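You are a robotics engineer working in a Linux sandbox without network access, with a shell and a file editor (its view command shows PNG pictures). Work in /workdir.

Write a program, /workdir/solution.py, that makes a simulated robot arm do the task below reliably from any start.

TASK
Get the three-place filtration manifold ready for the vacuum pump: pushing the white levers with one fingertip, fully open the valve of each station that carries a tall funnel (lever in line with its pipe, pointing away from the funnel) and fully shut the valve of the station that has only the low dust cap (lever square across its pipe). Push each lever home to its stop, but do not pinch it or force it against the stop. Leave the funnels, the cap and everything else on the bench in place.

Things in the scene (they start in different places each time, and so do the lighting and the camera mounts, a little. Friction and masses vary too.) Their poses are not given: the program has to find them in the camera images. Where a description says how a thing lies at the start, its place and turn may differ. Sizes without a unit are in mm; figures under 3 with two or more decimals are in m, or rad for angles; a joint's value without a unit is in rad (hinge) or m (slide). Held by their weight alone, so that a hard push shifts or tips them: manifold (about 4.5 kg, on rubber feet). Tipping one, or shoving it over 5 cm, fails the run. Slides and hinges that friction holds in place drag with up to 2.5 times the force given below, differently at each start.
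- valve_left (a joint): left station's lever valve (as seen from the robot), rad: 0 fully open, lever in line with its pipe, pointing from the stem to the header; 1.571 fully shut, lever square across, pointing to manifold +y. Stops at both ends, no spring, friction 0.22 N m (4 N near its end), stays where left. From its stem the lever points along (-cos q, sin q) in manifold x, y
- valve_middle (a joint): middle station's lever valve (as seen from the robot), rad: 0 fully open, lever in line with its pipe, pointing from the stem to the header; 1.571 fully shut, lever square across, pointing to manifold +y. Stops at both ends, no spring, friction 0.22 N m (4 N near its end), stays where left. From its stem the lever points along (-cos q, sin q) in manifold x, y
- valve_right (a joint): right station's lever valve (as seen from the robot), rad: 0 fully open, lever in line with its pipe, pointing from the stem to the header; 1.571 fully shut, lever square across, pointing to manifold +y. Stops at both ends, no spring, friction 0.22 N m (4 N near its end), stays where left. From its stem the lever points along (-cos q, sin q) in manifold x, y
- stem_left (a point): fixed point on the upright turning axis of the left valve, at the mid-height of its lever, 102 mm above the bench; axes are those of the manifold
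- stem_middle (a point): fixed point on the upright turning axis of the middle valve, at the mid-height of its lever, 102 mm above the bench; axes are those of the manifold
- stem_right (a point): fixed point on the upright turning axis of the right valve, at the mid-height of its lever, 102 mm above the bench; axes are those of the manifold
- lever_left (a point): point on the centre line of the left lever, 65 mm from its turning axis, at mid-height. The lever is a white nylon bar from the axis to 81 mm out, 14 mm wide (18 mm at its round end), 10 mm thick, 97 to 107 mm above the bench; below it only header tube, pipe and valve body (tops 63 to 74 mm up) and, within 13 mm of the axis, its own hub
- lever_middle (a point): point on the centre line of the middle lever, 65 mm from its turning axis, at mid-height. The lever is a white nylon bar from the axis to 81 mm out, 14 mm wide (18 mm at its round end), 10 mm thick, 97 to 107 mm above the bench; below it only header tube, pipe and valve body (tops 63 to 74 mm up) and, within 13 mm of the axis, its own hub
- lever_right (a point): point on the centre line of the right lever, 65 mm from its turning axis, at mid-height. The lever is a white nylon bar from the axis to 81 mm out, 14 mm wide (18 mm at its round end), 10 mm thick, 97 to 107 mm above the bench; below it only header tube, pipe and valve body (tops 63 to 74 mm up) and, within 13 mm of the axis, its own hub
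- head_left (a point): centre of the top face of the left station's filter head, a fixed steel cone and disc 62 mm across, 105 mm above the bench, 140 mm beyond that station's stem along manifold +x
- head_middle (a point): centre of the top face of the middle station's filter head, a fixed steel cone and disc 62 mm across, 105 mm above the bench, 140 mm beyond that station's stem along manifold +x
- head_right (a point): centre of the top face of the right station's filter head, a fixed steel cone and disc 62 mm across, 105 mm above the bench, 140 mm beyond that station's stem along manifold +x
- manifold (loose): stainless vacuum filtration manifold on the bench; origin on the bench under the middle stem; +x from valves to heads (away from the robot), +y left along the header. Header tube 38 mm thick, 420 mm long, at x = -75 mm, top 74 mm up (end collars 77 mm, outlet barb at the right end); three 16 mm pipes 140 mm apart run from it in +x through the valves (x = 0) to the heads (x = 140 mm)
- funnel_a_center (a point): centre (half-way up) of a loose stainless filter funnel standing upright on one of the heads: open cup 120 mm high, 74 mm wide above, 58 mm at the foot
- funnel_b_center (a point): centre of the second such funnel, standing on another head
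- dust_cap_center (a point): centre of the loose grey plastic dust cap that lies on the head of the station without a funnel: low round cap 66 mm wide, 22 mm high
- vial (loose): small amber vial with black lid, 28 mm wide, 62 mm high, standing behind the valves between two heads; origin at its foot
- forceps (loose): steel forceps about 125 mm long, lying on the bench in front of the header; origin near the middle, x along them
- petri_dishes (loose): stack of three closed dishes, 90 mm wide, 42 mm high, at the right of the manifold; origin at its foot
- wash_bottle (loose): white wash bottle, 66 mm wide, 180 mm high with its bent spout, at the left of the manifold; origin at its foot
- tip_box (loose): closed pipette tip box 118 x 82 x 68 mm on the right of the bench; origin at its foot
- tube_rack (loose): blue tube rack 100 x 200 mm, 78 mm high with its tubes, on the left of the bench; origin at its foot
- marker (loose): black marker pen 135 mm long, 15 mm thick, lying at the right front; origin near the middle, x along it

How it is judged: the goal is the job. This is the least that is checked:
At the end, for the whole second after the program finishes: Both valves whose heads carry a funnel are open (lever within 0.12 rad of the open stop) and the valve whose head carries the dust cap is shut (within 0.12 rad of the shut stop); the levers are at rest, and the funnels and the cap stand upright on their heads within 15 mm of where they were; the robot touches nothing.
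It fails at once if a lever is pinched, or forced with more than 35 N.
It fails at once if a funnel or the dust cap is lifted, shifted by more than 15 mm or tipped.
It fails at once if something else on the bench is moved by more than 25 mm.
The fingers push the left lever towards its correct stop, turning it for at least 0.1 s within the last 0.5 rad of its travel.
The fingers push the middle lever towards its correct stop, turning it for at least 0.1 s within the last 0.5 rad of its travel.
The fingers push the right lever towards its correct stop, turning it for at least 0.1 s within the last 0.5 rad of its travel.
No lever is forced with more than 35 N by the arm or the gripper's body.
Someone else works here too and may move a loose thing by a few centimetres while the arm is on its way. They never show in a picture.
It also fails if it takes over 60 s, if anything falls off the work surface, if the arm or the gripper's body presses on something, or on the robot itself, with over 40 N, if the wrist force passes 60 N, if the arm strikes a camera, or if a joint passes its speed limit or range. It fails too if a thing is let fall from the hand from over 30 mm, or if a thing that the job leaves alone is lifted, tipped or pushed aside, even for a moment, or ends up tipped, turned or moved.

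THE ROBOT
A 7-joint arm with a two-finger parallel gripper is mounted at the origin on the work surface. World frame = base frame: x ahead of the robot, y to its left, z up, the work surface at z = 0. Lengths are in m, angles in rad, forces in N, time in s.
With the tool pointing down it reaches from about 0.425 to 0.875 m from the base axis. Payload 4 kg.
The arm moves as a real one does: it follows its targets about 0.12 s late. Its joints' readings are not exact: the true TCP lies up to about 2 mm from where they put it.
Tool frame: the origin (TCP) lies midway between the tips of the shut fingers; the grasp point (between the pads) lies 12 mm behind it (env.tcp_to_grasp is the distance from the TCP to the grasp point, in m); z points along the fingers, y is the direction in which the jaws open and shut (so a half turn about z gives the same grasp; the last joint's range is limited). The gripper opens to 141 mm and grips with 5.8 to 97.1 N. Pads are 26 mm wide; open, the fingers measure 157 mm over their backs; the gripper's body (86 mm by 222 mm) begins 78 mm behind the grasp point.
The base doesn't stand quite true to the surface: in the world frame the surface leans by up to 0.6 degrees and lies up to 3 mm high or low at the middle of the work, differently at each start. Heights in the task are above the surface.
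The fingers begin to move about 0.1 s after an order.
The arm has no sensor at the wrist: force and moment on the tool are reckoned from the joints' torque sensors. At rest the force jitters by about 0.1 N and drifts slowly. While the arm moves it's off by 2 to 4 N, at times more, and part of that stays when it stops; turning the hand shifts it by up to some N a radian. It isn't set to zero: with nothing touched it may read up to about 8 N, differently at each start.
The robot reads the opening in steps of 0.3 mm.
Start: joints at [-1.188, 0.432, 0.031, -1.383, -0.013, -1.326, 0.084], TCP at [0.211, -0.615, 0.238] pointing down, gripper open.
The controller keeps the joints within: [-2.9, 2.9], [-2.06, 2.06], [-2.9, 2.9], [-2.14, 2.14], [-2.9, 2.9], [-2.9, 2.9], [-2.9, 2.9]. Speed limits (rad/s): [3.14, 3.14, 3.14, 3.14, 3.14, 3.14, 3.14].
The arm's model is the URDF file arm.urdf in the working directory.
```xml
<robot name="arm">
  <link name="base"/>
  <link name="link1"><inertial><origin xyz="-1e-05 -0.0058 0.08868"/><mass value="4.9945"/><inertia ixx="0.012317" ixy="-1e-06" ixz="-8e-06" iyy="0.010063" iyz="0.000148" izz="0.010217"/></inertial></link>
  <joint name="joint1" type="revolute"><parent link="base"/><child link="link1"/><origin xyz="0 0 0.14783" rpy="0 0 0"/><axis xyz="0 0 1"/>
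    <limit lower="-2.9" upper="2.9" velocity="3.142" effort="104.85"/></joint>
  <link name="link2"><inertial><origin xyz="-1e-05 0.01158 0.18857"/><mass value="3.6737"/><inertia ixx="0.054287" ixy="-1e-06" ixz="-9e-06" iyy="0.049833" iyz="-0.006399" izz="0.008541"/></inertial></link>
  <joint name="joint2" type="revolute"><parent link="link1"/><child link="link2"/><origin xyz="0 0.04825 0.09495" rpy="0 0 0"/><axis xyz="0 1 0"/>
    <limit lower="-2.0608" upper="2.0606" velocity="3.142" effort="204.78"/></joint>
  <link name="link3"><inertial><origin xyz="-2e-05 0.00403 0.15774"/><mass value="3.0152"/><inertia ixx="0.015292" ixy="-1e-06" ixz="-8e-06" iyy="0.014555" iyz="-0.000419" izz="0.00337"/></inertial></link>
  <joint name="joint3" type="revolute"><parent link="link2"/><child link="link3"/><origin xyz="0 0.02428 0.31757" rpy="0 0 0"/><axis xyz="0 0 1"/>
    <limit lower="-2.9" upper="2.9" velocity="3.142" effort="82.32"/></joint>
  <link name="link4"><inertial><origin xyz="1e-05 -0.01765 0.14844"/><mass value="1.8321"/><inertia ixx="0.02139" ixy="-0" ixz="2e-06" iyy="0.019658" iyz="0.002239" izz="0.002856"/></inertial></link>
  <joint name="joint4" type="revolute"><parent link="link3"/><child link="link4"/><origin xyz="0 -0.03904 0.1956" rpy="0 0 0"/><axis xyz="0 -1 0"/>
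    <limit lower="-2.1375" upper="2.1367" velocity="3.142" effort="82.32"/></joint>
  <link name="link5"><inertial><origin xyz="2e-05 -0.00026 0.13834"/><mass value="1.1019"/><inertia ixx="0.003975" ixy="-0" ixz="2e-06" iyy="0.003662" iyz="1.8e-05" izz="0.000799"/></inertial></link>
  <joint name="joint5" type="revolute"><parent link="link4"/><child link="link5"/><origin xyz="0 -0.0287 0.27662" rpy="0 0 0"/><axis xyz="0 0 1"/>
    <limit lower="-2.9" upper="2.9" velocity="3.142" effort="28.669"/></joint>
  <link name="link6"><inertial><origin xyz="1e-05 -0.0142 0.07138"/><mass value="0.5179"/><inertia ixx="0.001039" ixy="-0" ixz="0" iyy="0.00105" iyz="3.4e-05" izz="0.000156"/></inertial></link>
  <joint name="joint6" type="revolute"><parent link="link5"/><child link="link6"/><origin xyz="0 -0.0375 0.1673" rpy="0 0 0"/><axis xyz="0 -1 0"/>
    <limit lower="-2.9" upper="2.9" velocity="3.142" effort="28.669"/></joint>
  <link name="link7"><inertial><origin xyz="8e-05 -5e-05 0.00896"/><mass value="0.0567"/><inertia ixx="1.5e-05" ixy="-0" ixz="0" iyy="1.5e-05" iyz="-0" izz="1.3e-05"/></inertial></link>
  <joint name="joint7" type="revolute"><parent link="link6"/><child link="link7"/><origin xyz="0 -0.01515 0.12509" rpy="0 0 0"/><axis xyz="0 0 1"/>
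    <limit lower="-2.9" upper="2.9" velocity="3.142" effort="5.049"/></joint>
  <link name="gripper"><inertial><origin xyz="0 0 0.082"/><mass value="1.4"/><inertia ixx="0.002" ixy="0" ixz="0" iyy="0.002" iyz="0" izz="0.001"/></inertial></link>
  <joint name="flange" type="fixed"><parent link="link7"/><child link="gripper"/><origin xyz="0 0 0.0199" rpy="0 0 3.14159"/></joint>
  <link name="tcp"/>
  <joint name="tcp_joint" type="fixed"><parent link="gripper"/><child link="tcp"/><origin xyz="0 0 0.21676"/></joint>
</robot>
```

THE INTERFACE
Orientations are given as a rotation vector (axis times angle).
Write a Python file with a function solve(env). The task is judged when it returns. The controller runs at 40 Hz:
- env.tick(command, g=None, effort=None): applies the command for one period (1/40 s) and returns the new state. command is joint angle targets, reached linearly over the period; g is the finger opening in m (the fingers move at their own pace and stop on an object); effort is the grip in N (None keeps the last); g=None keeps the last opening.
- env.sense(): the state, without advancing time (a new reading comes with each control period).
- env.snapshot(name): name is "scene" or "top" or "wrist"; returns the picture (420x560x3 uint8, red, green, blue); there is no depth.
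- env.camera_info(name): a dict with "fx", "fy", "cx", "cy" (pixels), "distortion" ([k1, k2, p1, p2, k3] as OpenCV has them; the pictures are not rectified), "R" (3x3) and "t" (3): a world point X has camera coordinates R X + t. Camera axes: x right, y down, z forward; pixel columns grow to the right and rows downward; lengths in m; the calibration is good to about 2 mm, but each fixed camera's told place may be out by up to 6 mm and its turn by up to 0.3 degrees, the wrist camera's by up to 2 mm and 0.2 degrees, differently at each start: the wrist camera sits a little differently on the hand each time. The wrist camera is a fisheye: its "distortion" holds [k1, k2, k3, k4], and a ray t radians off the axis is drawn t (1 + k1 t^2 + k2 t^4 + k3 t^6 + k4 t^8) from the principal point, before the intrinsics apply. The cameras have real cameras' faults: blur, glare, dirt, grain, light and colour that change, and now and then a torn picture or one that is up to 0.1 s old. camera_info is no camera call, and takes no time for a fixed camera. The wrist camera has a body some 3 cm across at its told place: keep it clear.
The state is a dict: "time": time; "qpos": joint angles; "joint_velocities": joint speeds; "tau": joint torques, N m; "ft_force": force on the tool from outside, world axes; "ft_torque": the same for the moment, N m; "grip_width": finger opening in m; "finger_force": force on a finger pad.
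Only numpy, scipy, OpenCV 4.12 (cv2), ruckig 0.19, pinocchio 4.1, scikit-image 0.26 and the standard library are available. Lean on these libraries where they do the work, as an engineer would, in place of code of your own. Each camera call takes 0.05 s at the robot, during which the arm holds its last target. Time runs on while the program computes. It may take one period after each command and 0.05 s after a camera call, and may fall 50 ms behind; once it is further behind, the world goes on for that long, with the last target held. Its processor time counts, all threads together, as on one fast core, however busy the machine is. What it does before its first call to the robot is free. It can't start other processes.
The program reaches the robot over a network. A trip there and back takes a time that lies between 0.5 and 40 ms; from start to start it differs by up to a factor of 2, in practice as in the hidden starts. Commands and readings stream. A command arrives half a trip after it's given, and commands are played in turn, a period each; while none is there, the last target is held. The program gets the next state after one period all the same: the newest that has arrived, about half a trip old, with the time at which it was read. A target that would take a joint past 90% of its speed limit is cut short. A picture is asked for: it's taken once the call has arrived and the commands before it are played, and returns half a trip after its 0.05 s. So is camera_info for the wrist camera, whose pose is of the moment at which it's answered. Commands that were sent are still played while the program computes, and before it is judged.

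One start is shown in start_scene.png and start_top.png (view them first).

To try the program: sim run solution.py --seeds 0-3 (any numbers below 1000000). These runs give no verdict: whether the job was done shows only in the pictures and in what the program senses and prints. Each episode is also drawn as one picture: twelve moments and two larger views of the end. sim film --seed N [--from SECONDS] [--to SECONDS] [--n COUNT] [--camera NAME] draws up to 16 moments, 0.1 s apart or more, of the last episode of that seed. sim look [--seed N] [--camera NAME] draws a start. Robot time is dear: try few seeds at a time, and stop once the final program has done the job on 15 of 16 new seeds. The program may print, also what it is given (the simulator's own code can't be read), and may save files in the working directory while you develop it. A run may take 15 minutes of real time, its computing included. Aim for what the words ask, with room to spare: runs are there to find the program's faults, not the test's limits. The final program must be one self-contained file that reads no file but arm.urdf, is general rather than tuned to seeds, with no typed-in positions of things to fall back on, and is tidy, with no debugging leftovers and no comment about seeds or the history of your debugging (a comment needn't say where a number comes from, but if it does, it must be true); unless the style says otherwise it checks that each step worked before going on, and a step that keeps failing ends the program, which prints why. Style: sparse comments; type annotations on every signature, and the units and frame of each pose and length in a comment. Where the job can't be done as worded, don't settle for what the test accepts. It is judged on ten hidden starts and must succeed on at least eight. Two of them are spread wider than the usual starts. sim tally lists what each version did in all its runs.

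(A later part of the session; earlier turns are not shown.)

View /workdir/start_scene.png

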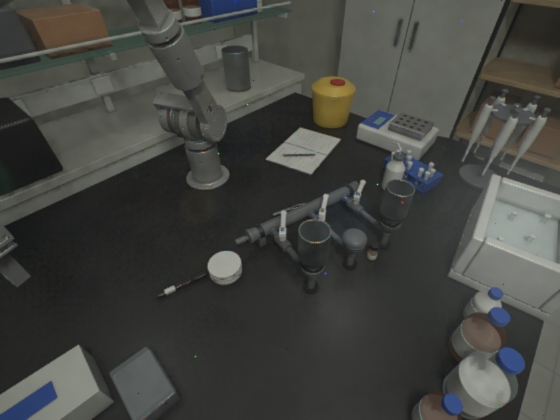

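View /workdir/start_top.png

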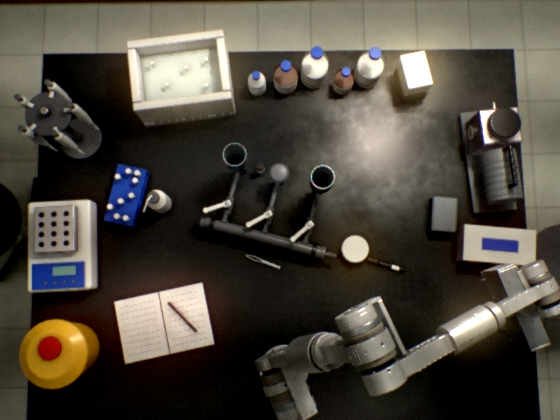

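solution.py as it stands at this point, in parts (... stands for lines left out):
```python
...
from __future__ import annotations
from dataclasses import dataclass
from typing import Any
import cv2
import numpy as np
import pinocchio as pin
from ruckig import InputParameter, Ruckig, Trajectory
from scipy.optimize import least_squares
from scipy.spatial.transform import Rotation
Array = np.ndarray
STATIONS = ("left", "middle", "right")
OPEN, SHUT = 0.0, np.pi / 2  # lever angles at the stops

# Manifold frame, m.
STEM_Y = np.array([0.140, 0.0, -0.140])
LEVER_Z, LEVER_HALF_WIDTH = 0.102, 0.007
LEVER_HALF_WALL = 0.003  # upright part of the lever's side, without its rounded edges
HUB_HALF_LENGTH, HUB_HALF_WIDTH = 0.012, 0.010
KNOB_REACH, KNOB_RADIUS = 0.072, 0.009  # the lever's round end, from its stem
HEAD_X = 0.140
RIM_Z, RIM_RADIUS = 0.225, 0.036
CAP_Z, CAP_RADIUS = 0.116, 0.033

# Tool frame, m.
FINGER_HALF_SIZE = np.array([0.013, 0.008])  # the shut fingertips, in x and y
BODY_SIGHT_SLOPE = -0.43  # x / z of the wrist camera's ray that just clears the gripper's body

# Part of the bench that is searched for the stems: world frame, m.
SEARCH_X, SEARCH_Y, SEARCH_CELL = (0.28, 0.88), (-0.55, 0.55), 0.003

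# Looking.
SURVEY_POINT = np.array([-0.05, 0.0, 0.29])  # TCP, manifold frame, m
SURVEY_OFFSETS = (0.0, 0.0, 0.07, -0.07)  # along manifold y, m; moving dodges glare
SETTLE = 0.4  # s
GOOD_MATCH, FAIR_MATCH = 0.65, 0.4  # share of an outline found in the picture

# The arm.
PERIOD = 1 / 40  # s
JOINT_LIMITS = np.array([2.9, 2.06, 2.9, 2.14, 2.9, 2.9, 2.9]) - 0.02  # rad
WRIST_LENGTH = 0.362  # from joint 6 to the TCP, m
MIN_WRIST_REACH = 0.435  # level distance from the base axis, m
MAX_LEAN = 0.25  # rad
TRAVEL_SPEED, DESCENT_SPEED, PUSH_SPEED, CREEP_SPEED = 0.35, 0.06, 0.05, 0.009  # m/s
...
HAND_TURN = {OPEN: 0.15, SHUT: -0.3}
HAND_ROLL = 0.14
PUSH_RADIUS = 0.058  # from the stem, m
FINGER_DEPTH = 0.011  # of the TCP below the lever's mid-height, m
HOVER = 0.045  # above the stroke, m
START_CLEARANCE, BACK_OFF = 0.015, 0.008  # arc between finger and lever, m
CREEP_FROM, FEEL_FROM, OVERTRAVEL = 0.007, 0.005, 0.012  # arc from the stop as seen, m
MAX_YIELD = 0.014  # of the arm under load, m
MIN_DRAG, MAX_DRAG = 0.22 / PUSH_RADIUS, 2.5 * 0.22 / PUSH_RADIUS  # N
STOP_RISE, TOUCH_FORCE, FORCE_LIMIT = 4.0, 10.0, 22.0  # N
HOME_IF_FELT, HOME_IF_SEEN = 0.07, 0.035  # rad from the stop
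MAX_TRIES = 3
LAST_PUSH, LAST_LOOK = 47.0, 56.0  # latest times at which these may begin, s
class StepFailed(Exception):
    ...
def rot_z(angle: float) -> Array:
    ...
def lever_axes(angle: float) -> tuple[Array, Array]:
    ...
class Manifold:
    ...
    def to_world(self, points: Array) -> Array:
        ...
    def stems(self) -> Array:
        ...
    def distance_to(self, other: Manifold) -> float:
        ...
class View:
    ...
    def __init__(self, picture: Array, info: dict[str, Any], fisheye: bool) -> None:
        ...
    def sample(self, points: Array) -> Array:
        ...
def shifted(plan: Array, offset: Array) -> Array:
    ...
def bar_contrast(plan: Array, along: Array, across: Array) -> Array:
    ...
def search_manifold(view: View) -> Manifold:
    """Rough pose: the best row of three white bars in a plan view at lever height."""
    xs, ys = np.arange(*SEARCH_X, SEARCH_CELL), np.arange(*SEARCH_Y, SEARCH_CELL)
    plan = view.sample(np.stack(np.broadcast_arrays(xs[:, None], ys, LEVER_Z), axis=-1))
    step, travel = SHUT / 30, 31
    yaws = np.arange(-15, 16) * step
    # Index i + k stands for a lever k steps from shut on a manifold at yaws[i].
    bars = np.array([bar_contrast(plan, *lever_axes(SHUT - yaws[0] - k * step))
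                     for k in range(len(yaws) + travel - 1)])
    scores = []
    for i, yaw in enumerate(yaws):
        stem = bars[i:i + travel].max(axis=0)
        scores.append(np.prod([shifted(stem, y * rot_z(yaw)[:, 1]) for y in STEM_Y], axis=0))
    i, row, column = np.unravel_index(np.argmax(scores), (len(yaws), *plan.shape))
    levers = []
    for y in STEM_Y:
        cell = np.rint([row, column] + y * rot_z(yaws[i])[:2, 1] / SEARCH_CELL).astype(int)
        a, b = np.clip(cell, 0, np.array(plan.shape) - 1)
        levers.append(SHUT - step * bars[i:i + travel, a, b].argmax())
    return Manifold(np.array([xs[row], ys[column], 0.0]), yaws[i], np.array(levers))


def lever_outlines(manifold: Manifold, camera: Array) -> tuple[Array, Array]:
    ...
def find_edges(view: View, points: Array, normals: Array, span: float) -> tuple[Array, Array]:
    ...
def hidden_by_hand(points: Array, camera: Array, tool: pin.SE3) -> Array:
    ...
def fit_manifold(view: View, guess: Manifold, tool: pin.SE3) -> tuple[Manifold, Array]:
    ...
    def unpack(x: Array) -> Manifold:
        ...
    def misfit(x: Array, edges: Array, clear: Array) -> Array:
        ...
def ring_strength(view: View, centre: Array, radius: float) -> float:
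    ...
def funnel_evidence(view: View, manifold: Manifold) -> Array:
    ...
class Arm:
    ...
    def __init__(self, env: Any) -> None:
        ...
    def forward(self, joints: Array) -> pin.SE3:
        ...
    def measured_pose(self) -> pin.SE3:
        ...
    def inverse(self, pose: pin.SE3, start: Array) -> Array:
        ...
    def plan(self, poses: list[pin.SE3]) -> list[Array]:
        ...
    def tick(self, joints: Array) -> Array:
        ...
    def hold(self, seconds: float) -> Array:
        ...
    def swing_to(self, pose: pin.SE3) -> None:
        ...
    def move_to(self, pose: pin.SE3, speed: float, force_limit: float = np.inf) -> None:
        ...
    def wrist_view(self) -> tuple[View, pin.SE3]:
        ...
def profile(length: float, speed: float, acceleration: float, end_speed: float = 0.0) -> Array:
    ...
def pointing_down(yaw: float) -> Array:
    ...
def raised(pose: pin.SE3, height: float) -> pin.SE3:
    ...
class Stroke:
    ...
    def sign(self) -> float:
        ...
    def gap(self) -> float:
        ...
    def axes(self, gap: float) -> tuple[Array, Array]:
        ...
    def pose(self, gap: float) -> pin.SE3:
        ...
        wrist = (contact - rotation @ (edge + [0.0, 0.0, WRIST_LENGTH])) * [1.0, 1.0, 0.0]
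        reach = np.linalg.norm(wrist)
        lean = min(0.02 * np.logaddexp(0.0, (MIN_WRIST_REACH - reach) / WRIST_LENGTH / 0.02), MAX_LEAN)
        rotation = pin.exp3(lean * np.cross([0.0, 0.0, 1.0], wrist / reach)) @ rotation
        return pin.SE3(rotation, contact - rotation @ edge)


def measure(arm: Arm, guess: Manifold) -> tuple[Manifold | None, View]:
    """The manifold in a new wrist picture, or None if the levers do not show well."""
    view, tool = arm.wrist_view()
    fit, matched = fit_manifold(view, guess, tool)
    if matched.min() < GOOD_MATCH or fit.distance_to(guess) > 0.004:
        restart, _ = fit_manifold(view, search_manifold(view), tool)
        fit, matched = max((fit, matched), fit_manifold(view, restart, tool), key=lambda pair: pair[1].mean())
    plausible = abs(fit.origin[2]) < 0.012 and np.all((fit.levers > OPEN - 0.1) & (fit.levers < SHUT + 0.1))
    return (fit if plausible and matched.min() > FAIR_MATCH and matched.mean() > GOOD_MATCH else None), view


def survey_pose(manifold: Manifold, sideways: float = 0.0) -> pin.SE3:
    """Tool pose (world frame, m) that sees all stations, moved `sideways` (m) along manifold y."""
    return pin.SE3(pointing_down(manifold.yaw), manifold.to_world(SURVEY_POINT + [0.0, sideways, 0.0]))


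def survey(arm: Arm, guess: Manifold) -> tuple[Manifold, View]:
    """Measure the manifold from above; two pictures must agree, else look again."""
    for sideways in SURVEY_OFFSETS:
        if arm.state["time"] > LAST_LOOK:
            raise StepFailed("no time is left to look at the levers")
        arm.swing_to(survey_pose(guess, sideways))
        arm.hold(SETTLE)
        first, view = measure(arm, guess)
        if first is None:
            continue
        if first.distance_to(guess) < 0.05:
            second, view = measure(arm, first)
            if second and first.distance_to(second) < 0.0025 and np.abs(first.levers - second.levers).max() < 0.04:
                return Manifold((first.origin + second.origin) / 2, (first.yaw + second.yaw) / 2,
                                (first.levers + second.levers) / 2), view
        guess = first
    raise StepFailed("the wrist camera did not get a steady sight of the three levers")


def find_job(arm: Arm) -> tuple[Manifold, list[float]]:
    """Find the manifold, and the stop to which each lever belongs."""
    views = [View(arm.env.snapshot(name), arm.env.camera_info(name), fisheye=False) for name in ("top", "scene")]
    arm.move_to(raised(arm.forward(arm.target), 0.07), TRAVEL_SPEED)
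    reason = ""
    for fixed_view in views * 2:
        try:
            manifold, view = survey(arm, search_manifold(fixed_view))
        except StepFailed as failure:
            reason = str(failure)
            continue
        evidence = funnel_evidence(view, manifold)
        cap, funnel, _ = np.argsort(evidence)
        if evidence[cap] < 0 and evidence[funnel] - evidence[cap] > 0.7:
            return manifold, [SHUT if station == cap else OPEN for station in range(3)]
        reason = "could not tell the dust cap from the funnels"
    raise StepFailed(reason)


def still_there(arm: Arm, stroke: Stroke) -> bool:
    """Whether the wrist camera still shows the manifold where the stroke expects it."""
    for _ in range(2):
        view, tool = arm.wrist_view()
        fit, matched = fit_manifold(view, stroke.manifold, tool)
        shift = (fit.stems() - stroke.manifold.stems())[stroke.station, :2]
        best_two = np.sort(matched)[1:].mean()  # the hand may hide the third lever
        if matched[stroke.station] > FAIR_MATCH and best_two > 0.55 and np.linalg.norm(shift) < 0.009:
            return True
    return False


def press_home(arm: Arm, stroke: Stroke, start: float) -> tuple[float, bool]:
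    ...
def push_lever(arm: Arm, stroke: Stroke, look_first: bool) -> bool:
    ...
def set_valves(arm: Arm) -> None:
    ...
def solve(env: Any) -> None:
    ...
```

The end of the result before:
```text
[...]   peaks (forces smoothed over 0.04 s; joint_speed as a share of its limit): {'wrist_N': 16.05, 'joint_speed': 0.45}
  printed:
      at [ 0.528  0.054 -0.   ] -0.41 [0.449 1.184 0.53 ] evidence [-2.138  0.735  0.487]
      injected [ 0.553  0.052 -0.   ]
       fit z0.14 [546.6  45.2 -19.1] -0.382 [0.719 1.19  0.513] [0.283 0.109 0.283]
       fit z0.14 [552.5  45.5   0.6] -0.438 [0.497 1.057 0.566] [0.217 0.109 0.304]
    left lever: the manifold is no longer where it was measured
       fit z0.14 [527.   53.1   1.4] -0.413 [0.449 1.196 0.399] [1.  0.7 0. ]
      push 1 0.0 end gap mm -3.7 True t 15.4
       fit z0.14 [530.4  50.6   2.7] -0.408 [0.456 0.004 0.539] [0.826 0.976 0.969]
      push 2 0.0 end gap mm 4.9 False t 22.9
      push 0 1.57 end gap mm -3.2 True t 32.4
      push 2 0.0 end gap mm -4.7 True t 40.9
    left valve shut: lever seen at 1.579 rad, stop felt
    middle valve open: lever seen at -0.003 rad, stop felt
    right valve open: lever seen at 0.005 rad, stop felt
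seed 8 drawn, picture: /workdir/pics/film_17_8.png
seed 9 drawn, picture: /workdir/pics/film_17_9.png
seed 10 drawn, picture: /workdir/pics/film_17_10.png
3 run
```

```bash
cd /workdir; sed -i 's/best_two > 0.55/best_two > GOOD_MATCH/' solution.py; ls -t dev/log_* | head -3; python3 - <<'E'
import pickle,glob,os,numpy as np,cv2
np.set_printoptions(precision=3,suppress=True,linewidth=200)
for f in sorted(glob.glob('dev/log_*'),key=os.path.getmtime)[-3:]:
    L=pickle.load(open(f,'rb'))
    if L['push'][0][2]==1 and L['push'][1][3]>1:
        for W,R,t,T,o,yaw,lv,s in L['fit'][:22]: print(T[:3,3],o,round(yaw,3),lv,s)
        cv2.imwrite('m2.png',L['fit'][0][0])
E
sim look --seed 9 --camera top
```

View /workdir/pics/film_17_9.png

```text
dev/log_0.489_0.104.pkl
dev/log_0.580_-0.169.pkl
dev/log_0.528_0.054.pkl
[ 0.532 -0.152  0.29 ] [ 0.58  -0.169 -0.03 ] -0.253 [0.019 0.071 0.152] [0.261 0.63  0.522]
[ 0.532 -0.152  0.29 ] [ 0.484 -0.137  0.002] -0.344 [0.972 0.608 1.041] [0.891 0.05  0.875]
[ 0.532 -0.152  0.29 ] [ 0.484 -0.137  0.002] -0.345 [0.971 0.591 1.041] [0.891 0.1   0.9  ]
[ 0.531 -0.157  0.29 ] [ 0.581 -0.17   0.046] -0.269 [-0.263  0.128  0.448] [0.348 0.667 0.152]
[ 0.531 -0.157  0.29 ] [ 0.484 -0.136  0.002] -0.342 [0.971 0.608 1.037] [0.935 0.25  0.895]
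[ 0.531 -0.157  0.29 ] [ 0.484 -0.136  0.002] -0.342 [0.971 0.608 1.038] [0.913 0.25  0.895]
[ 0.55  -0.085  0.29 ] [ 0.582 -0.169 -0.01 ] -0.255 [-0.041  0.209 -0.361] [0.391 0.522 0.13 ]
[ 0.55  -0.085  0.29 ] [ 0.536 -0.143 -0.004] 0.053 [1.377 0.432 0.399] [0.978 0.538 0.522]
[ 0.55  -0.085  0.29 ] [ 0.535 -0.142 -0.005] 0.053 [1.38  0.427 0.392] [0.978 0.564 0.5  ]
[ 0.492 -0.211  0.285] [ 0.537 -0.155  0.012] 0.03 [1.36  0.503 0.424] [0.826 0.239 0.522]
[ 0.492 -0.211  0.285] [ 0.485 -0.139  0.001] -0.344 [0.989 0.597 1.105] [0.891 0.978 0.55 ]
[ 0.492 -0.211  0.285] [ 0.485 -0.139  0.001] -0.344 [0.989 0.594 1.112] [0.935 0.957 0.6  ]
[ 0.43  -0.117  0.29 ] [ 0.483 -0.138  0.   ] -0.345 [0.982 0.592 1.02 ] [0.87  0.978 1.   ]
[ 0.43  -0.117  0.29 ] [ 0.483 -0.138 -0.   ] -0.345 [0.986 0.59  1.019] [0.891 0.978 0.978]
[ 0.43  -0.117  0.29 ] [ 0.483 -0.138  0.   ] -0.345 [0.982 0.591 1.02 ] [0.891 1.    1.   ]
[ 0.43  -0.117  0.29 ] [ 0.483 -0.137 -0.   ] -0.345 [0.985 0.593 1.021] [0.978 1.    0.978]
[0.528 0.053 0.137] [ 0.47  -0.143  0.007] -0.307 [0.863 0.342 1.021] [0.292 0.15  0.   ]
[0.528 0.053 0.137] [ 0.471 -0.145  0.003] -0.307 [0.869 0.277 1.021] [0.292 0.2   0.   ]
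[ 0.411 -0.126  0.29 ] [ 0.469 -0.148  0.012] -0.256 [1.026 0.579 0.746] [0.326 0.261 0.087]
[ 0.411 -0.126  0.29 ] [ 0.483 -0.138  0.   ] -0.344 [0.99  0.592 1.022] [0.87 1.   1.  ]
[ 0.411 -0.126  0.29 ] [ 0.483 -0.138  0.   ] -0.344 [0.99  0.592 1.023] [0.913 0.978 1.   ]
[ 0.411 -0.126  0.29 ] [ 0.483 -0.138  0.   ] -0.344 [0.99  0.591 1.018] [0.957 1.    1.   ]
picture: /workdir/pics/look_8.png
```

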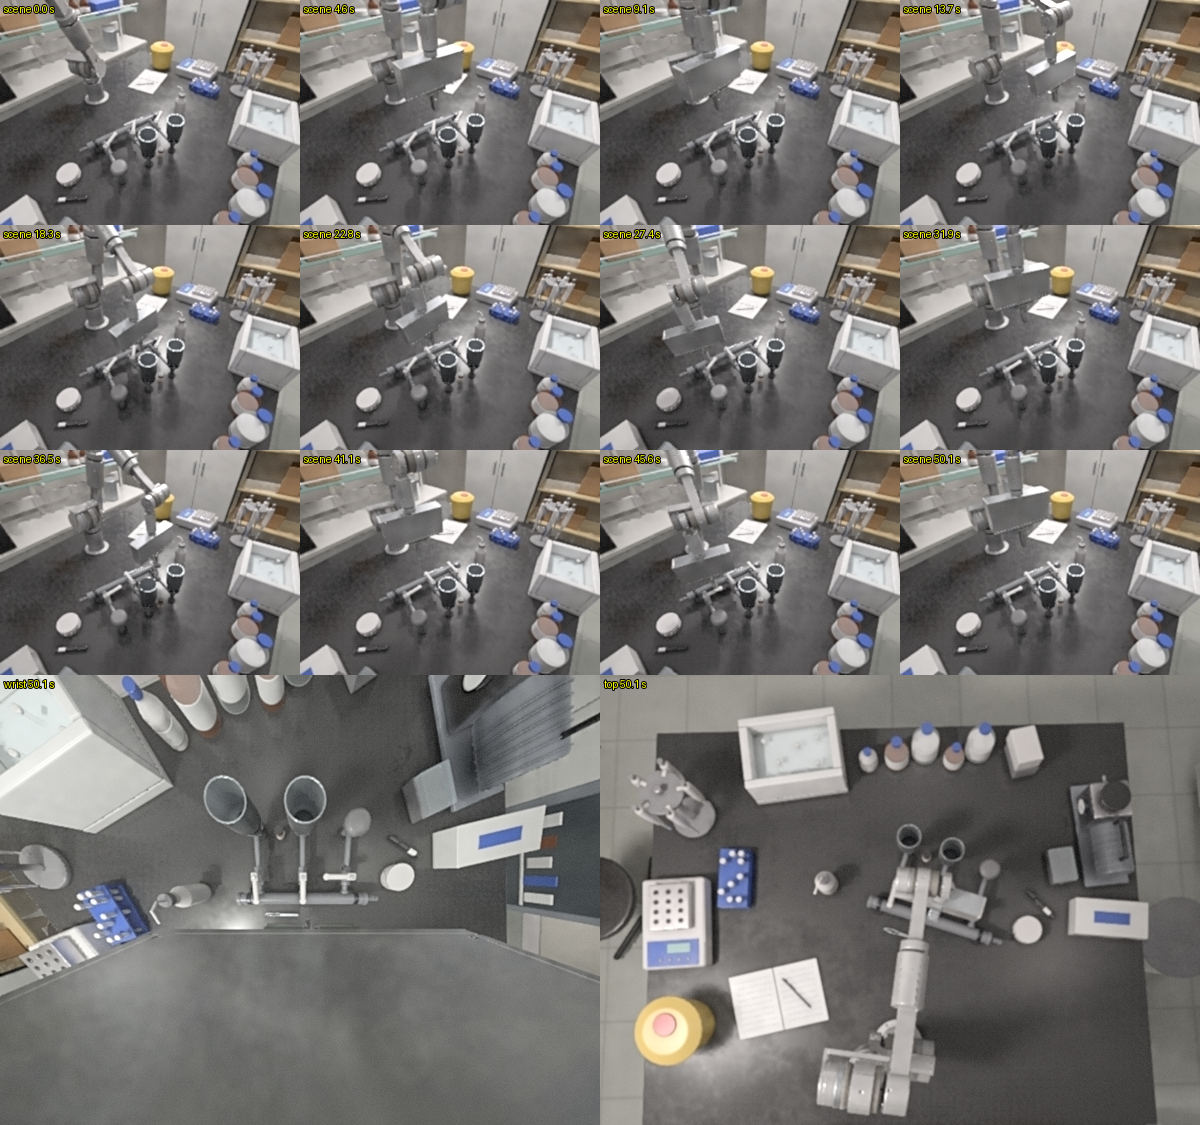

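View /workdir/pics/look_8.png

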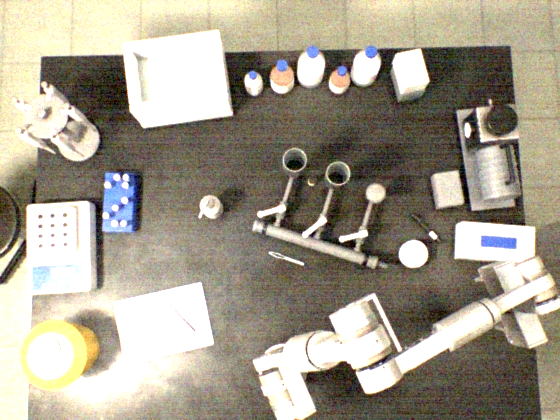

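```bash
cd /workdir; mkdir -p dev/fx; cat > dev/p2.py <<'E'
import pickle,time
def solve(env):
    pickle.dump({n:(env.snapshot(n),env.camera_info(n)) for n in('top','scene')},open(f'dev/fx/{time.time_ns()}_{abs(env.camera_info("top")["t"][0]):.6f}.pkl','wb'))
E
sim run dev/p2.py --seeds 8-37 | tail -1; ls dev/fx | wc -l
cat > dev/t9.py <<'E'
import sys,pickle,glob,os;sys.path.insert(0,'.')
from solution import *
np.set_printoptions(precision=2,suppress=True,linewidth=200)
ims=[]
for n,f in enumerate(sorted(glob.glob('dev/fx/*'))):
    D=pickle.load(open(f,'rb'));V=[View(*D[k],False) for k in('top','scene')];M=[search_manifold(v) for v in V]
    print(n,M[0].origin[:2],'%.2f'%M[0].yaw,M[0].levers,'disagree %.0f'%(1000*M[0].distance_to(M[1])),funnel_evidence(V[0],M[0]))
    im=D['top'][0][...,::-1].copy();v=V[0]
    for m,c in zip(M,((0,0,255),(0,255,0))):
        for p in v.projector((m.stems()@v.rotation.T+v.translation).reshape(-1,1,3),np.zeros(3),np.zeros(3),v.matrix,v.distortion)[0][:,0]: cv2.circle(im,tuple(p.astype(int)),3,c,1)
    im=im[110:300,140:440].copy();cv2.putText(im,str(n),(3,15),0,.6,(0,255,255));ims.append(im)
cv2.imwrite('m.png',np.vstack([np.hstack(ims[i:i+6]) for i in range(0,30,6)]))
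E
python3 dev/t9.py
```

View /workdir/m.png

```text
30 run
30
0 [0.49 0.1 ] -0.10 [0.84 0.89 0.99] disagree 20 [-2.19  0.48  0.31]
1 [0.53 0.05] -0.42 [0.42 1.15 0.58] disagree 14 [-2.44  0.57  0.42]
2 [ 0.58 -0.17] -0.26 [0.05 0.1  0.1 ] disagree 115 [-0.1  -0.17  0.01]
3 [ 0.5  -0.06] 0.00 [1.15 0.84 1.26] disagree 8 [ 0.92 -1.23  0.66]
4 [0.56 0.06] -0.05 [1.2  0.58 0.58] disagree 3 [-0.06 -2.43  0.51]
5 [ 0.57 -0.06] -0.42 [1.05 0.79 0.52] disagree 8 [ 0.81  0.75 -1.34]
6 [0.49 0.08] 0.16 [1.2  0.63 0.79] disagree 0 [-2.22  0.16  0.08]
7 [0.54 0.1 ] 0.10 [0.94 1.26 0.63] disagree 12 [ 0.36  0.34 -2.15]
8 [ 0.5  -0.14] -0.42 [0.99 0.37 0.47] disagree 14 [ 0.33 -1.84 -0.2 ]
9 [ 0.5  -0.03] 0.00 [0.52 0.73 0.63] disagree 11 [ 0.18 -1.51  0.09]
10 [ 0.63 -0.03] 0.05 [0.   0.05 0.16] disagree 109 [-0.6  -0.57 -0.07]
11 [ 0.55 -0.  ] -0.73 [0.84 0.99 1.2 ] disagree 586 [ 0.35 -2.22 -0.08]
12 [0.55 0.11] -0.05 [0.42 1.15 0.63] disagree 11 [-1.29  0.15  0.34]
13 [0.51 0.01] -0.31 [0.31 0.63 0.37] disagree 6 [-1.59  0.91  0.53]
14 [ 0.49 -0.11] -0.21 [0.63 1.15 0.68] disagree 0 [ 0.35  0.23 -2.51]
15 [ 0.53 -0.04] -0.42 [0.99 0.94 1.05] disagree 6 [ 0.27 -1.35  0.06]
16 [ 0.49 -0.06] 0.05 [0.63 0.68 0.47] disagree 15 [ 0.75  0.37 -2.31]
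17 [ 0.56 -0.02] 0.10 [1.2  0.73 0.47] disagree 11 [ 0.35  0.2  -1.59]
18 [0.49 0.07] 0.31 [0.73 1.26 0.52] disagree 12 [ 0.47 -1.72  0.51]
19 [ 0.53 -0.03] -0.47 [0.58 1.05 0.68] disagree 6 [ 0.14 -1.96 -0.08]
20 [0.53 0.05] 0.16 [0.94 0.37 0.47] disagree 13 [-2.25  0.14 -0.05]
21 [ 0.53 -0.04] -0.21 [0.31 1.26 1.2 ] disagree 24 [ 0.42 -2.23  0.54]
22 [ 0.53 -0.02] 0.10 [0.89 1.15 0.89] disagree 19 [ 0.08 -2.34  0.51]
23 [ 0.58 -0.03] -0.05 [0.26 1.1  1.2 ] disagree 22 [-1.15  0.4   0.43]
24 [ 0.55 -0.01] 0.10 [0.47 0.31 0.47] disagree 12 [-2.06  0.43  0.35]
25 [ 0.55 -0.02] -0.16 [0.47 0.73 1.2 ] disagree 4 [ 0.42  0.32 -1.83]
26 [0.54 0.09] 0.10 [0.84 0.73 0.68] disagree 0 [-2.48  0.38  0.6 ]
27 [0.55 0.08] 0.26 [0.84 0.89 0.42] disagree 9 [ 0.88  0.54 -2.05]
28 [ 0.45 -0.11] -0.42 [0.79 0.52 1.05] disagree 10 [ 0.23 -1.42 -0.12]
29 [ 0.54 -0.05] -0.21 [0.99 0.37 0.63] disagree 7 [ 0.28  0.58 -2.  ]
```

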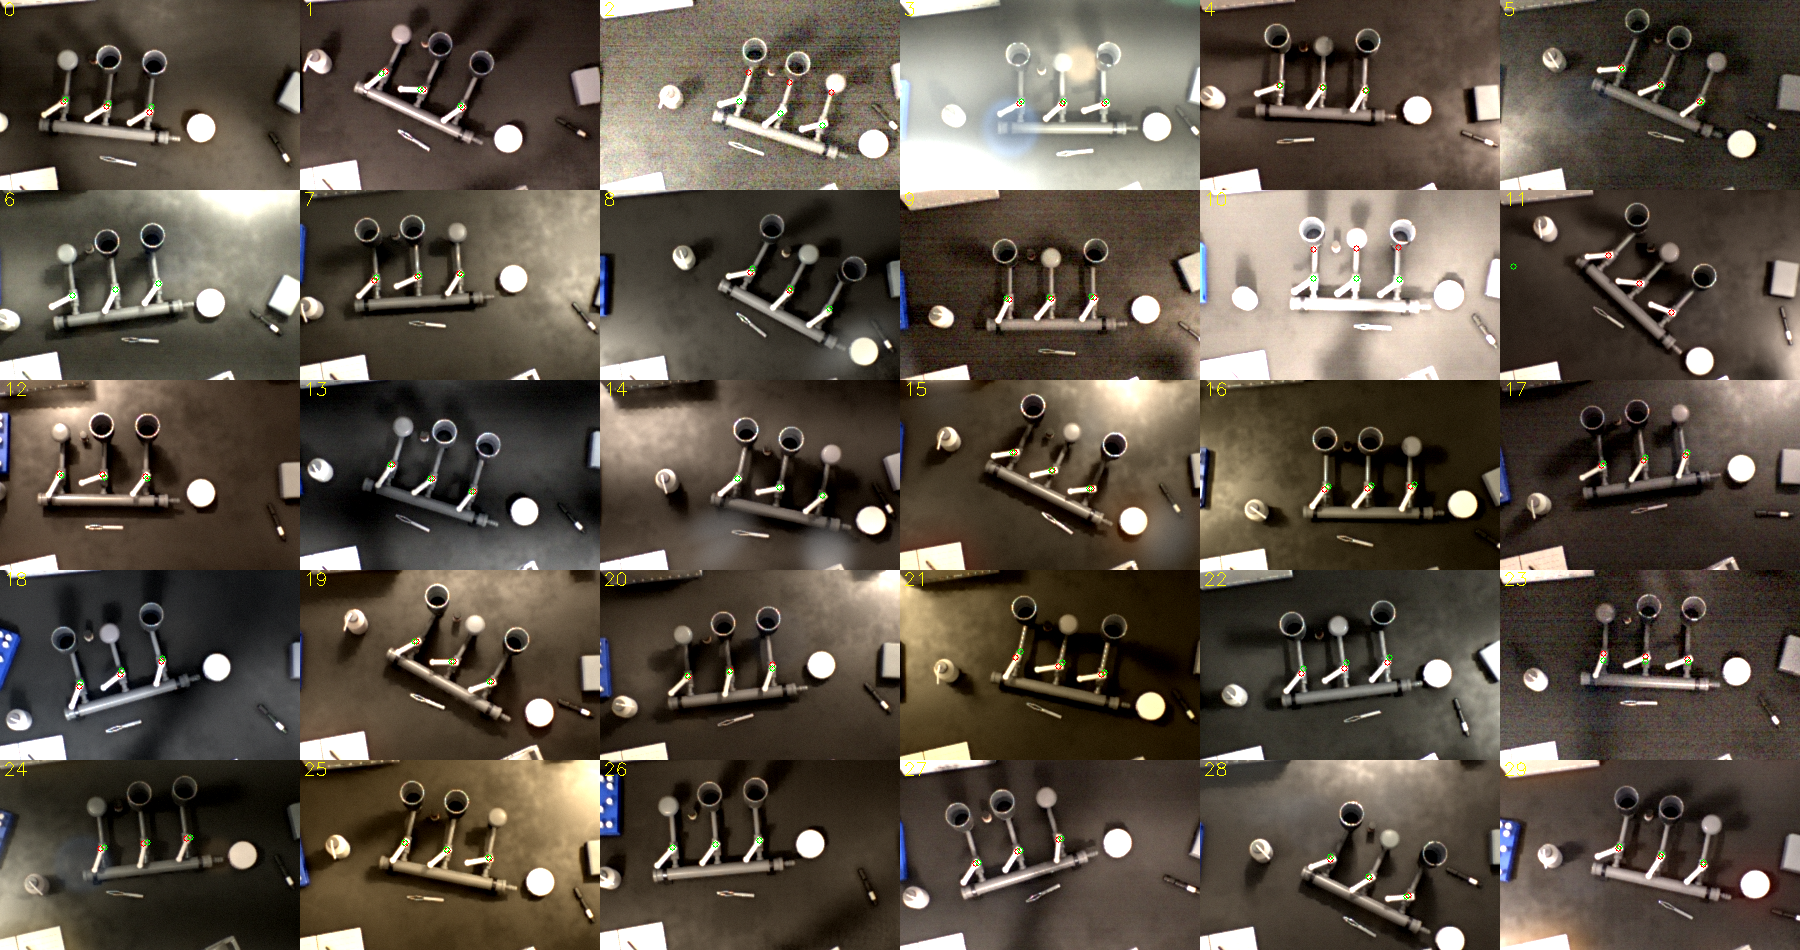

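```bash
cd /workdir; python3 - <<'E'
s=open('solution.py').read()
def rep(a,b):
    global s
    assert a in s,a
    s=s.replace(a,b)
def between(a,b,new):
    global s
    i=s.index(a);j=s.index(b,i);s=s[:i]+new+s[j:]
rep("HEAD_X = 0.140\n","HEAD_X, PIPE_Z = 0.140, 0.055\n")
between('    """Rough pose: the best row',"    i, row, column",'''    """Rough pose: the best row of three white bars that have pipes behind them."""
    xs, ys = np.arange(*SEARCH_X, SEARCH_CELL), np.arange(*SEARCH_Y, SEARCH_CELL)
    plan, pipe_plan = (view.sample(np.stack(np.broadcast_arrays(xs[:, None], ys, z), axis=-1))
                       for z in (LEVER_Z, PIPE_Z))
    step, travel = SHUT / 30, 31
    yaws = np.arange(-22, 23) * step
    # Index i + k stands for a lever k steps from shut on a manifold at yaws[i].
    bars = np.array([bar_contrast(plan, *lever_axes(SHUT - yaws[0] - k * step))
                     for k in range(len(yaws) + travel - 1)])
    scores = []
    for i, yaw in enumerate(yaws):
        ahead, left, _ = rot_z(yaw).T
        stem = bars[i:i + travel].max(axis=0)
        pipe = shifted(bar_contrast(pipe_plan, ahead, left), 0.02 * ahead)
        stems = np.prod([shifted(stem, y * left) for y in STEM_Y], axis=0)
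        scores.append(stems * (10 + sum(shifted(pipe, y * left) for y in STEM_Y)))
''')
between("def measure(","def survey_pose(",'''def measure(arm: Arm, guess: Manifold) -> tuple[Manifold, Array, View]:
    """The manifold in a new wrist picture, and each lever's matched share (zero for an impossible fit)."""
    view, tool = arm.wrist_view()
    fit, matched = fit_manifold(view, guess, tool)
    if matched.min() < GOOD_MATCH or fit.distance_to(guess) > 0.004:
        restart, _ = fit_manifold(view, search_manifold(view), tool)
        fit, matched = max((fit, matched), fit_manifold(view, restart, tool), key=lambda pair: pair[1].mean())
    possible = abs(fit.origin[2]) < 0.012 and np.all((fit.levers > OPEN - 0.1) & (fit.levers < SHUT + 0.1))
    return fit, matched * possible, view


def well_matched(matched: Array) -> bool:
    return bool(matched.min() > FAIR_MATCH and matched.mean() > GOOD_MATCH)


''')
between('    """Measure the manifold from above;',"    raise StepFailed(\"the wrist camera did",'''    """Measure the manifold from above its middle; two pictures must agree, else look again."""
    offsets = list(SURVEY_OFFSETS)
    for _ in range(len(offsets) + 1):
        if not offsets or arm.state["time"] > LAST_LOOK:
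            break
        arm.swing_to(survey_pose(guess, offsets[0]))
        arm.hold(SETTLE)
        first, matched, view = measure(arm, guess)
        if first.distance_to(guess) > 0.04 and np.median(matched) > GOOD_MATCH:
            guess = first
            continue
        offsets.pop(0)
        if well_matched(matched):
            second, matched, view = measure(arm, first)
            if (well_matched(matched) and first.distance_to(second) < 0.0025
                    and np.abs(first.levers - second.levers).max() < 0.04):
                return Manifold((first.origin + second.origin) / 2, (first.yaw + second.yaw) / 2,
                                (first.levers + second.levers) / 2), view
''')
rep("GOOD_MATCH, FAIR_MATCH = 0.65, 0.4 ","GOOD_MATCH, FAIR_MATCH = 0.7, 0.4 ")
rep("best_two > GOOD_MATCH","best_two > 0.62")
rep("evidence[cap] < 0 and","evidence[cap] < -0.3 and")
open('solution.py','w').write(s)
E
python3 dev/t9.py | cut -c1-70; python3 - <<'E'
import pickle,glob,os,numpy as np,sys,time
sys.path.insert(0,'.')
from solution import *
cv2.setNumThreads(1)
np.set_printoptions(precision=3,suppress=True,linewidth=200)
bad=n=0;S=[];tt=0
for f in sorted(glob.glob('dev/log_*'),key=os.path.getmtime):
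    L=pickle.load(open(f,'rb'));ref=Manifold(*L['fit'][-1][4:7])
    for k,(W,R,t,T,o,yaw,lv,s) in enumerate(L['fit']):
        m=Manifold(o,yaw,lv)
        if T[2,3]>.2 and m.distance_to(ref)<.003 and s.min()>.36:
            S.append((s.min(),s.mean()))
            if k%3: continue
            v=View(np.dstack([W]*3),dict(R=R,t=t,fx=262.0205,fy=262.185,cx=283.2625,cy=196.4695,distortion=[-0.0207,-0.0039,0.0027,-0.0013]),True)
            t0=time.time();g=search_manifold(v);tt=time.time()-t0
            g2,_=fit_manifold(v,g,pin.SE3(T));g2,_=fit_manifold(v,g2,pin.SE3(T));n+=1
            if g2.distance_to(m)>.003: bad+=1;print(f,k,g,g2,m)
S=np.array(S);print(bad,n,tt,np.sort(S[:,0])[:10],np.sort(S[:,1])[:10])
E
```

```text
0 [0.49 0.1 ] -0.10 [0.84 0.94 1.05] disagree 20 [-2.13  0.52  0.07]
1 [0.53 0.05] -0.42 [0.37 1.2  0.52] disagree 16 [-2.25  0.67  0.44]
2 [ 0.49 -0.14] -0.31 [1.1  0.63 0.99] disagree 12 [ 0.38  0.84 -1.36]
3 [ 0.5  -0.06] 0.00 [1.15 0.89 1.31] disagree 6 [ 0.96 -1.22  0.64]
4 [0.56 0.06] 0.00 [1.31 0.63 0.52] disagree 11 [ 0.08 -2.19  0.1 ]
5 [ 0.57 -0.06] -0.42 [1.05 0.79 0.52] disagree 12 [ 0.81  0.75 -1.34]
6 [0.49 0.08] 0.16 [1.26 0.58 0.79] disagree 0 [-2.09  0.31  0.32]
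7 [0.54 0.1 ] 0.10 [0.94 1.26 0.63] disagree 4 [ 0.36  0.34 -2.15]
8 [ 0.5  -0.13] -0.47 [0.89 0.26 0.47] disagree 15 [ 0.38 -2.24  0.46]
9 [ 0.5  -0.03] 0.00 [0.52 0.73 0.63] disagree 12 [ 0.18 -1.51  0.09]
10 [ 0.53 -0.03] 0.00 [0.99 0.94 0.94] disagree 4 [ 0.54 -1.93  0.63]
11 [ 0.55 -0.  ] -0.73 [0.84 0.99 1.2 ] disagree 21 [ 0.35 -2.22 -0.08
12 [0.55 0.11] 0.00 [0.58 1.31 0.63] disagree 9 [-1.49  0.37 -0.15]
13 [0.51 0.01] -0.26 [0.37 0.68 0.37] disagree 10 [-1.41  0.93  0.49]
14 [ 0.49 -0.11] -0.21 [0.63 1.15 0.68] disagree 4 [ 0.35  0.23 -2.51]
15 [ 0.53 -0.05] -0.42 [0.99 0.94 1.05] disagree 12 [ 0.23 -1.47 -0.2 
16 [ 0.48 -0.06] 0.00 [0.58 0.63 0.47] disagree 7 [ 0.53  0.47 -2.23]
17 [ 0.56 -0.02] 0.10 [1.2  0.73 0.47] disagree 7 [ 0.35  0.2  -1.59]
18 [0.49 0.07] 0.31 [0.73 1.26 0.52] disagree 6 [ 0.47 -1.72  0.51]
19 [ 0.53 -0.03] -0.47 [0.58 1.1  0.73] disagree 9 [ 0.26 -1.54 -0.09]
20 [0.52 0.06] 0.16 [0.99 0.37 0.42] disagree 3 [-2.26  0.4  -0.04]
21 [ 0.53 -0.04] -0.21 [0.31 1.26 1.2 ] disagree 21 [ 0.42 -2.23  0.54
22 [ 0.53 -0.02] 0.10 [0.84 1.15 0.84] disagree 12 [ 0.03 -2.31  0.5 ]
23 [ 0.58 -0.03] 0.00 [0.37 1.2  1.2 ] disagree 12 [-1.02  0.41  0.5 ]
24 [ 0.55 -0.01] 0.10 [0.47 0.31 0.47] disagree 17 [-2.06  0.43  0.35]
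25 [ 0.55 -0.02] -0.16 [0.47 0.73 1.2 ] disagree 4 [ 0.42  0.32 -1.83]
26 [0.54 0.1 ] 0.10 [0.84 0.73 0.68] disagree 10 [-2.42  0.33  0.72]
27 [0.55 0.08] 0.26 [0.84 0.89 0.42] disagree 11 [ 0.88  0.54 -2.05]
28 [ 0.45 -0.12] -0.42 [0.79 0.58 1.05] disagree 17 [ 0.26 -1.42 -0.04
29 [ 0.54 -0.05] -0.21 [0.99 0.37 0.63] disagree 11 [ 0.28  0.58 -2.  
dev/log_0.485_-0.082.pkl 12 Manifold(origin=array([ 0.493, -0.082,  0.   ]), yaw=np.float64(0.10471975511965977), levers=array([1.571, 0.052, 0.052])) Manifold(origin=array([ 0.493, -0.081,  0.007]), yaw=0.11646464436062368, levers=array([1.619, 0.05 , 0.098])) Manifold(origin=array([ 0.487, -0.08 ,  0.004]), yaw=0.06764892806469647, levers=array([ 1.567, -0.013,  0.013]))
1 56 0.6488544940948486 [0.5   0.5   0.5   0.55  0.565 0.587 0.6   0.609 0.609 0.609] [0.768 0.783 0.783 0.79  0.79  0.804 0.804 0.807 0.819 0.819]
```

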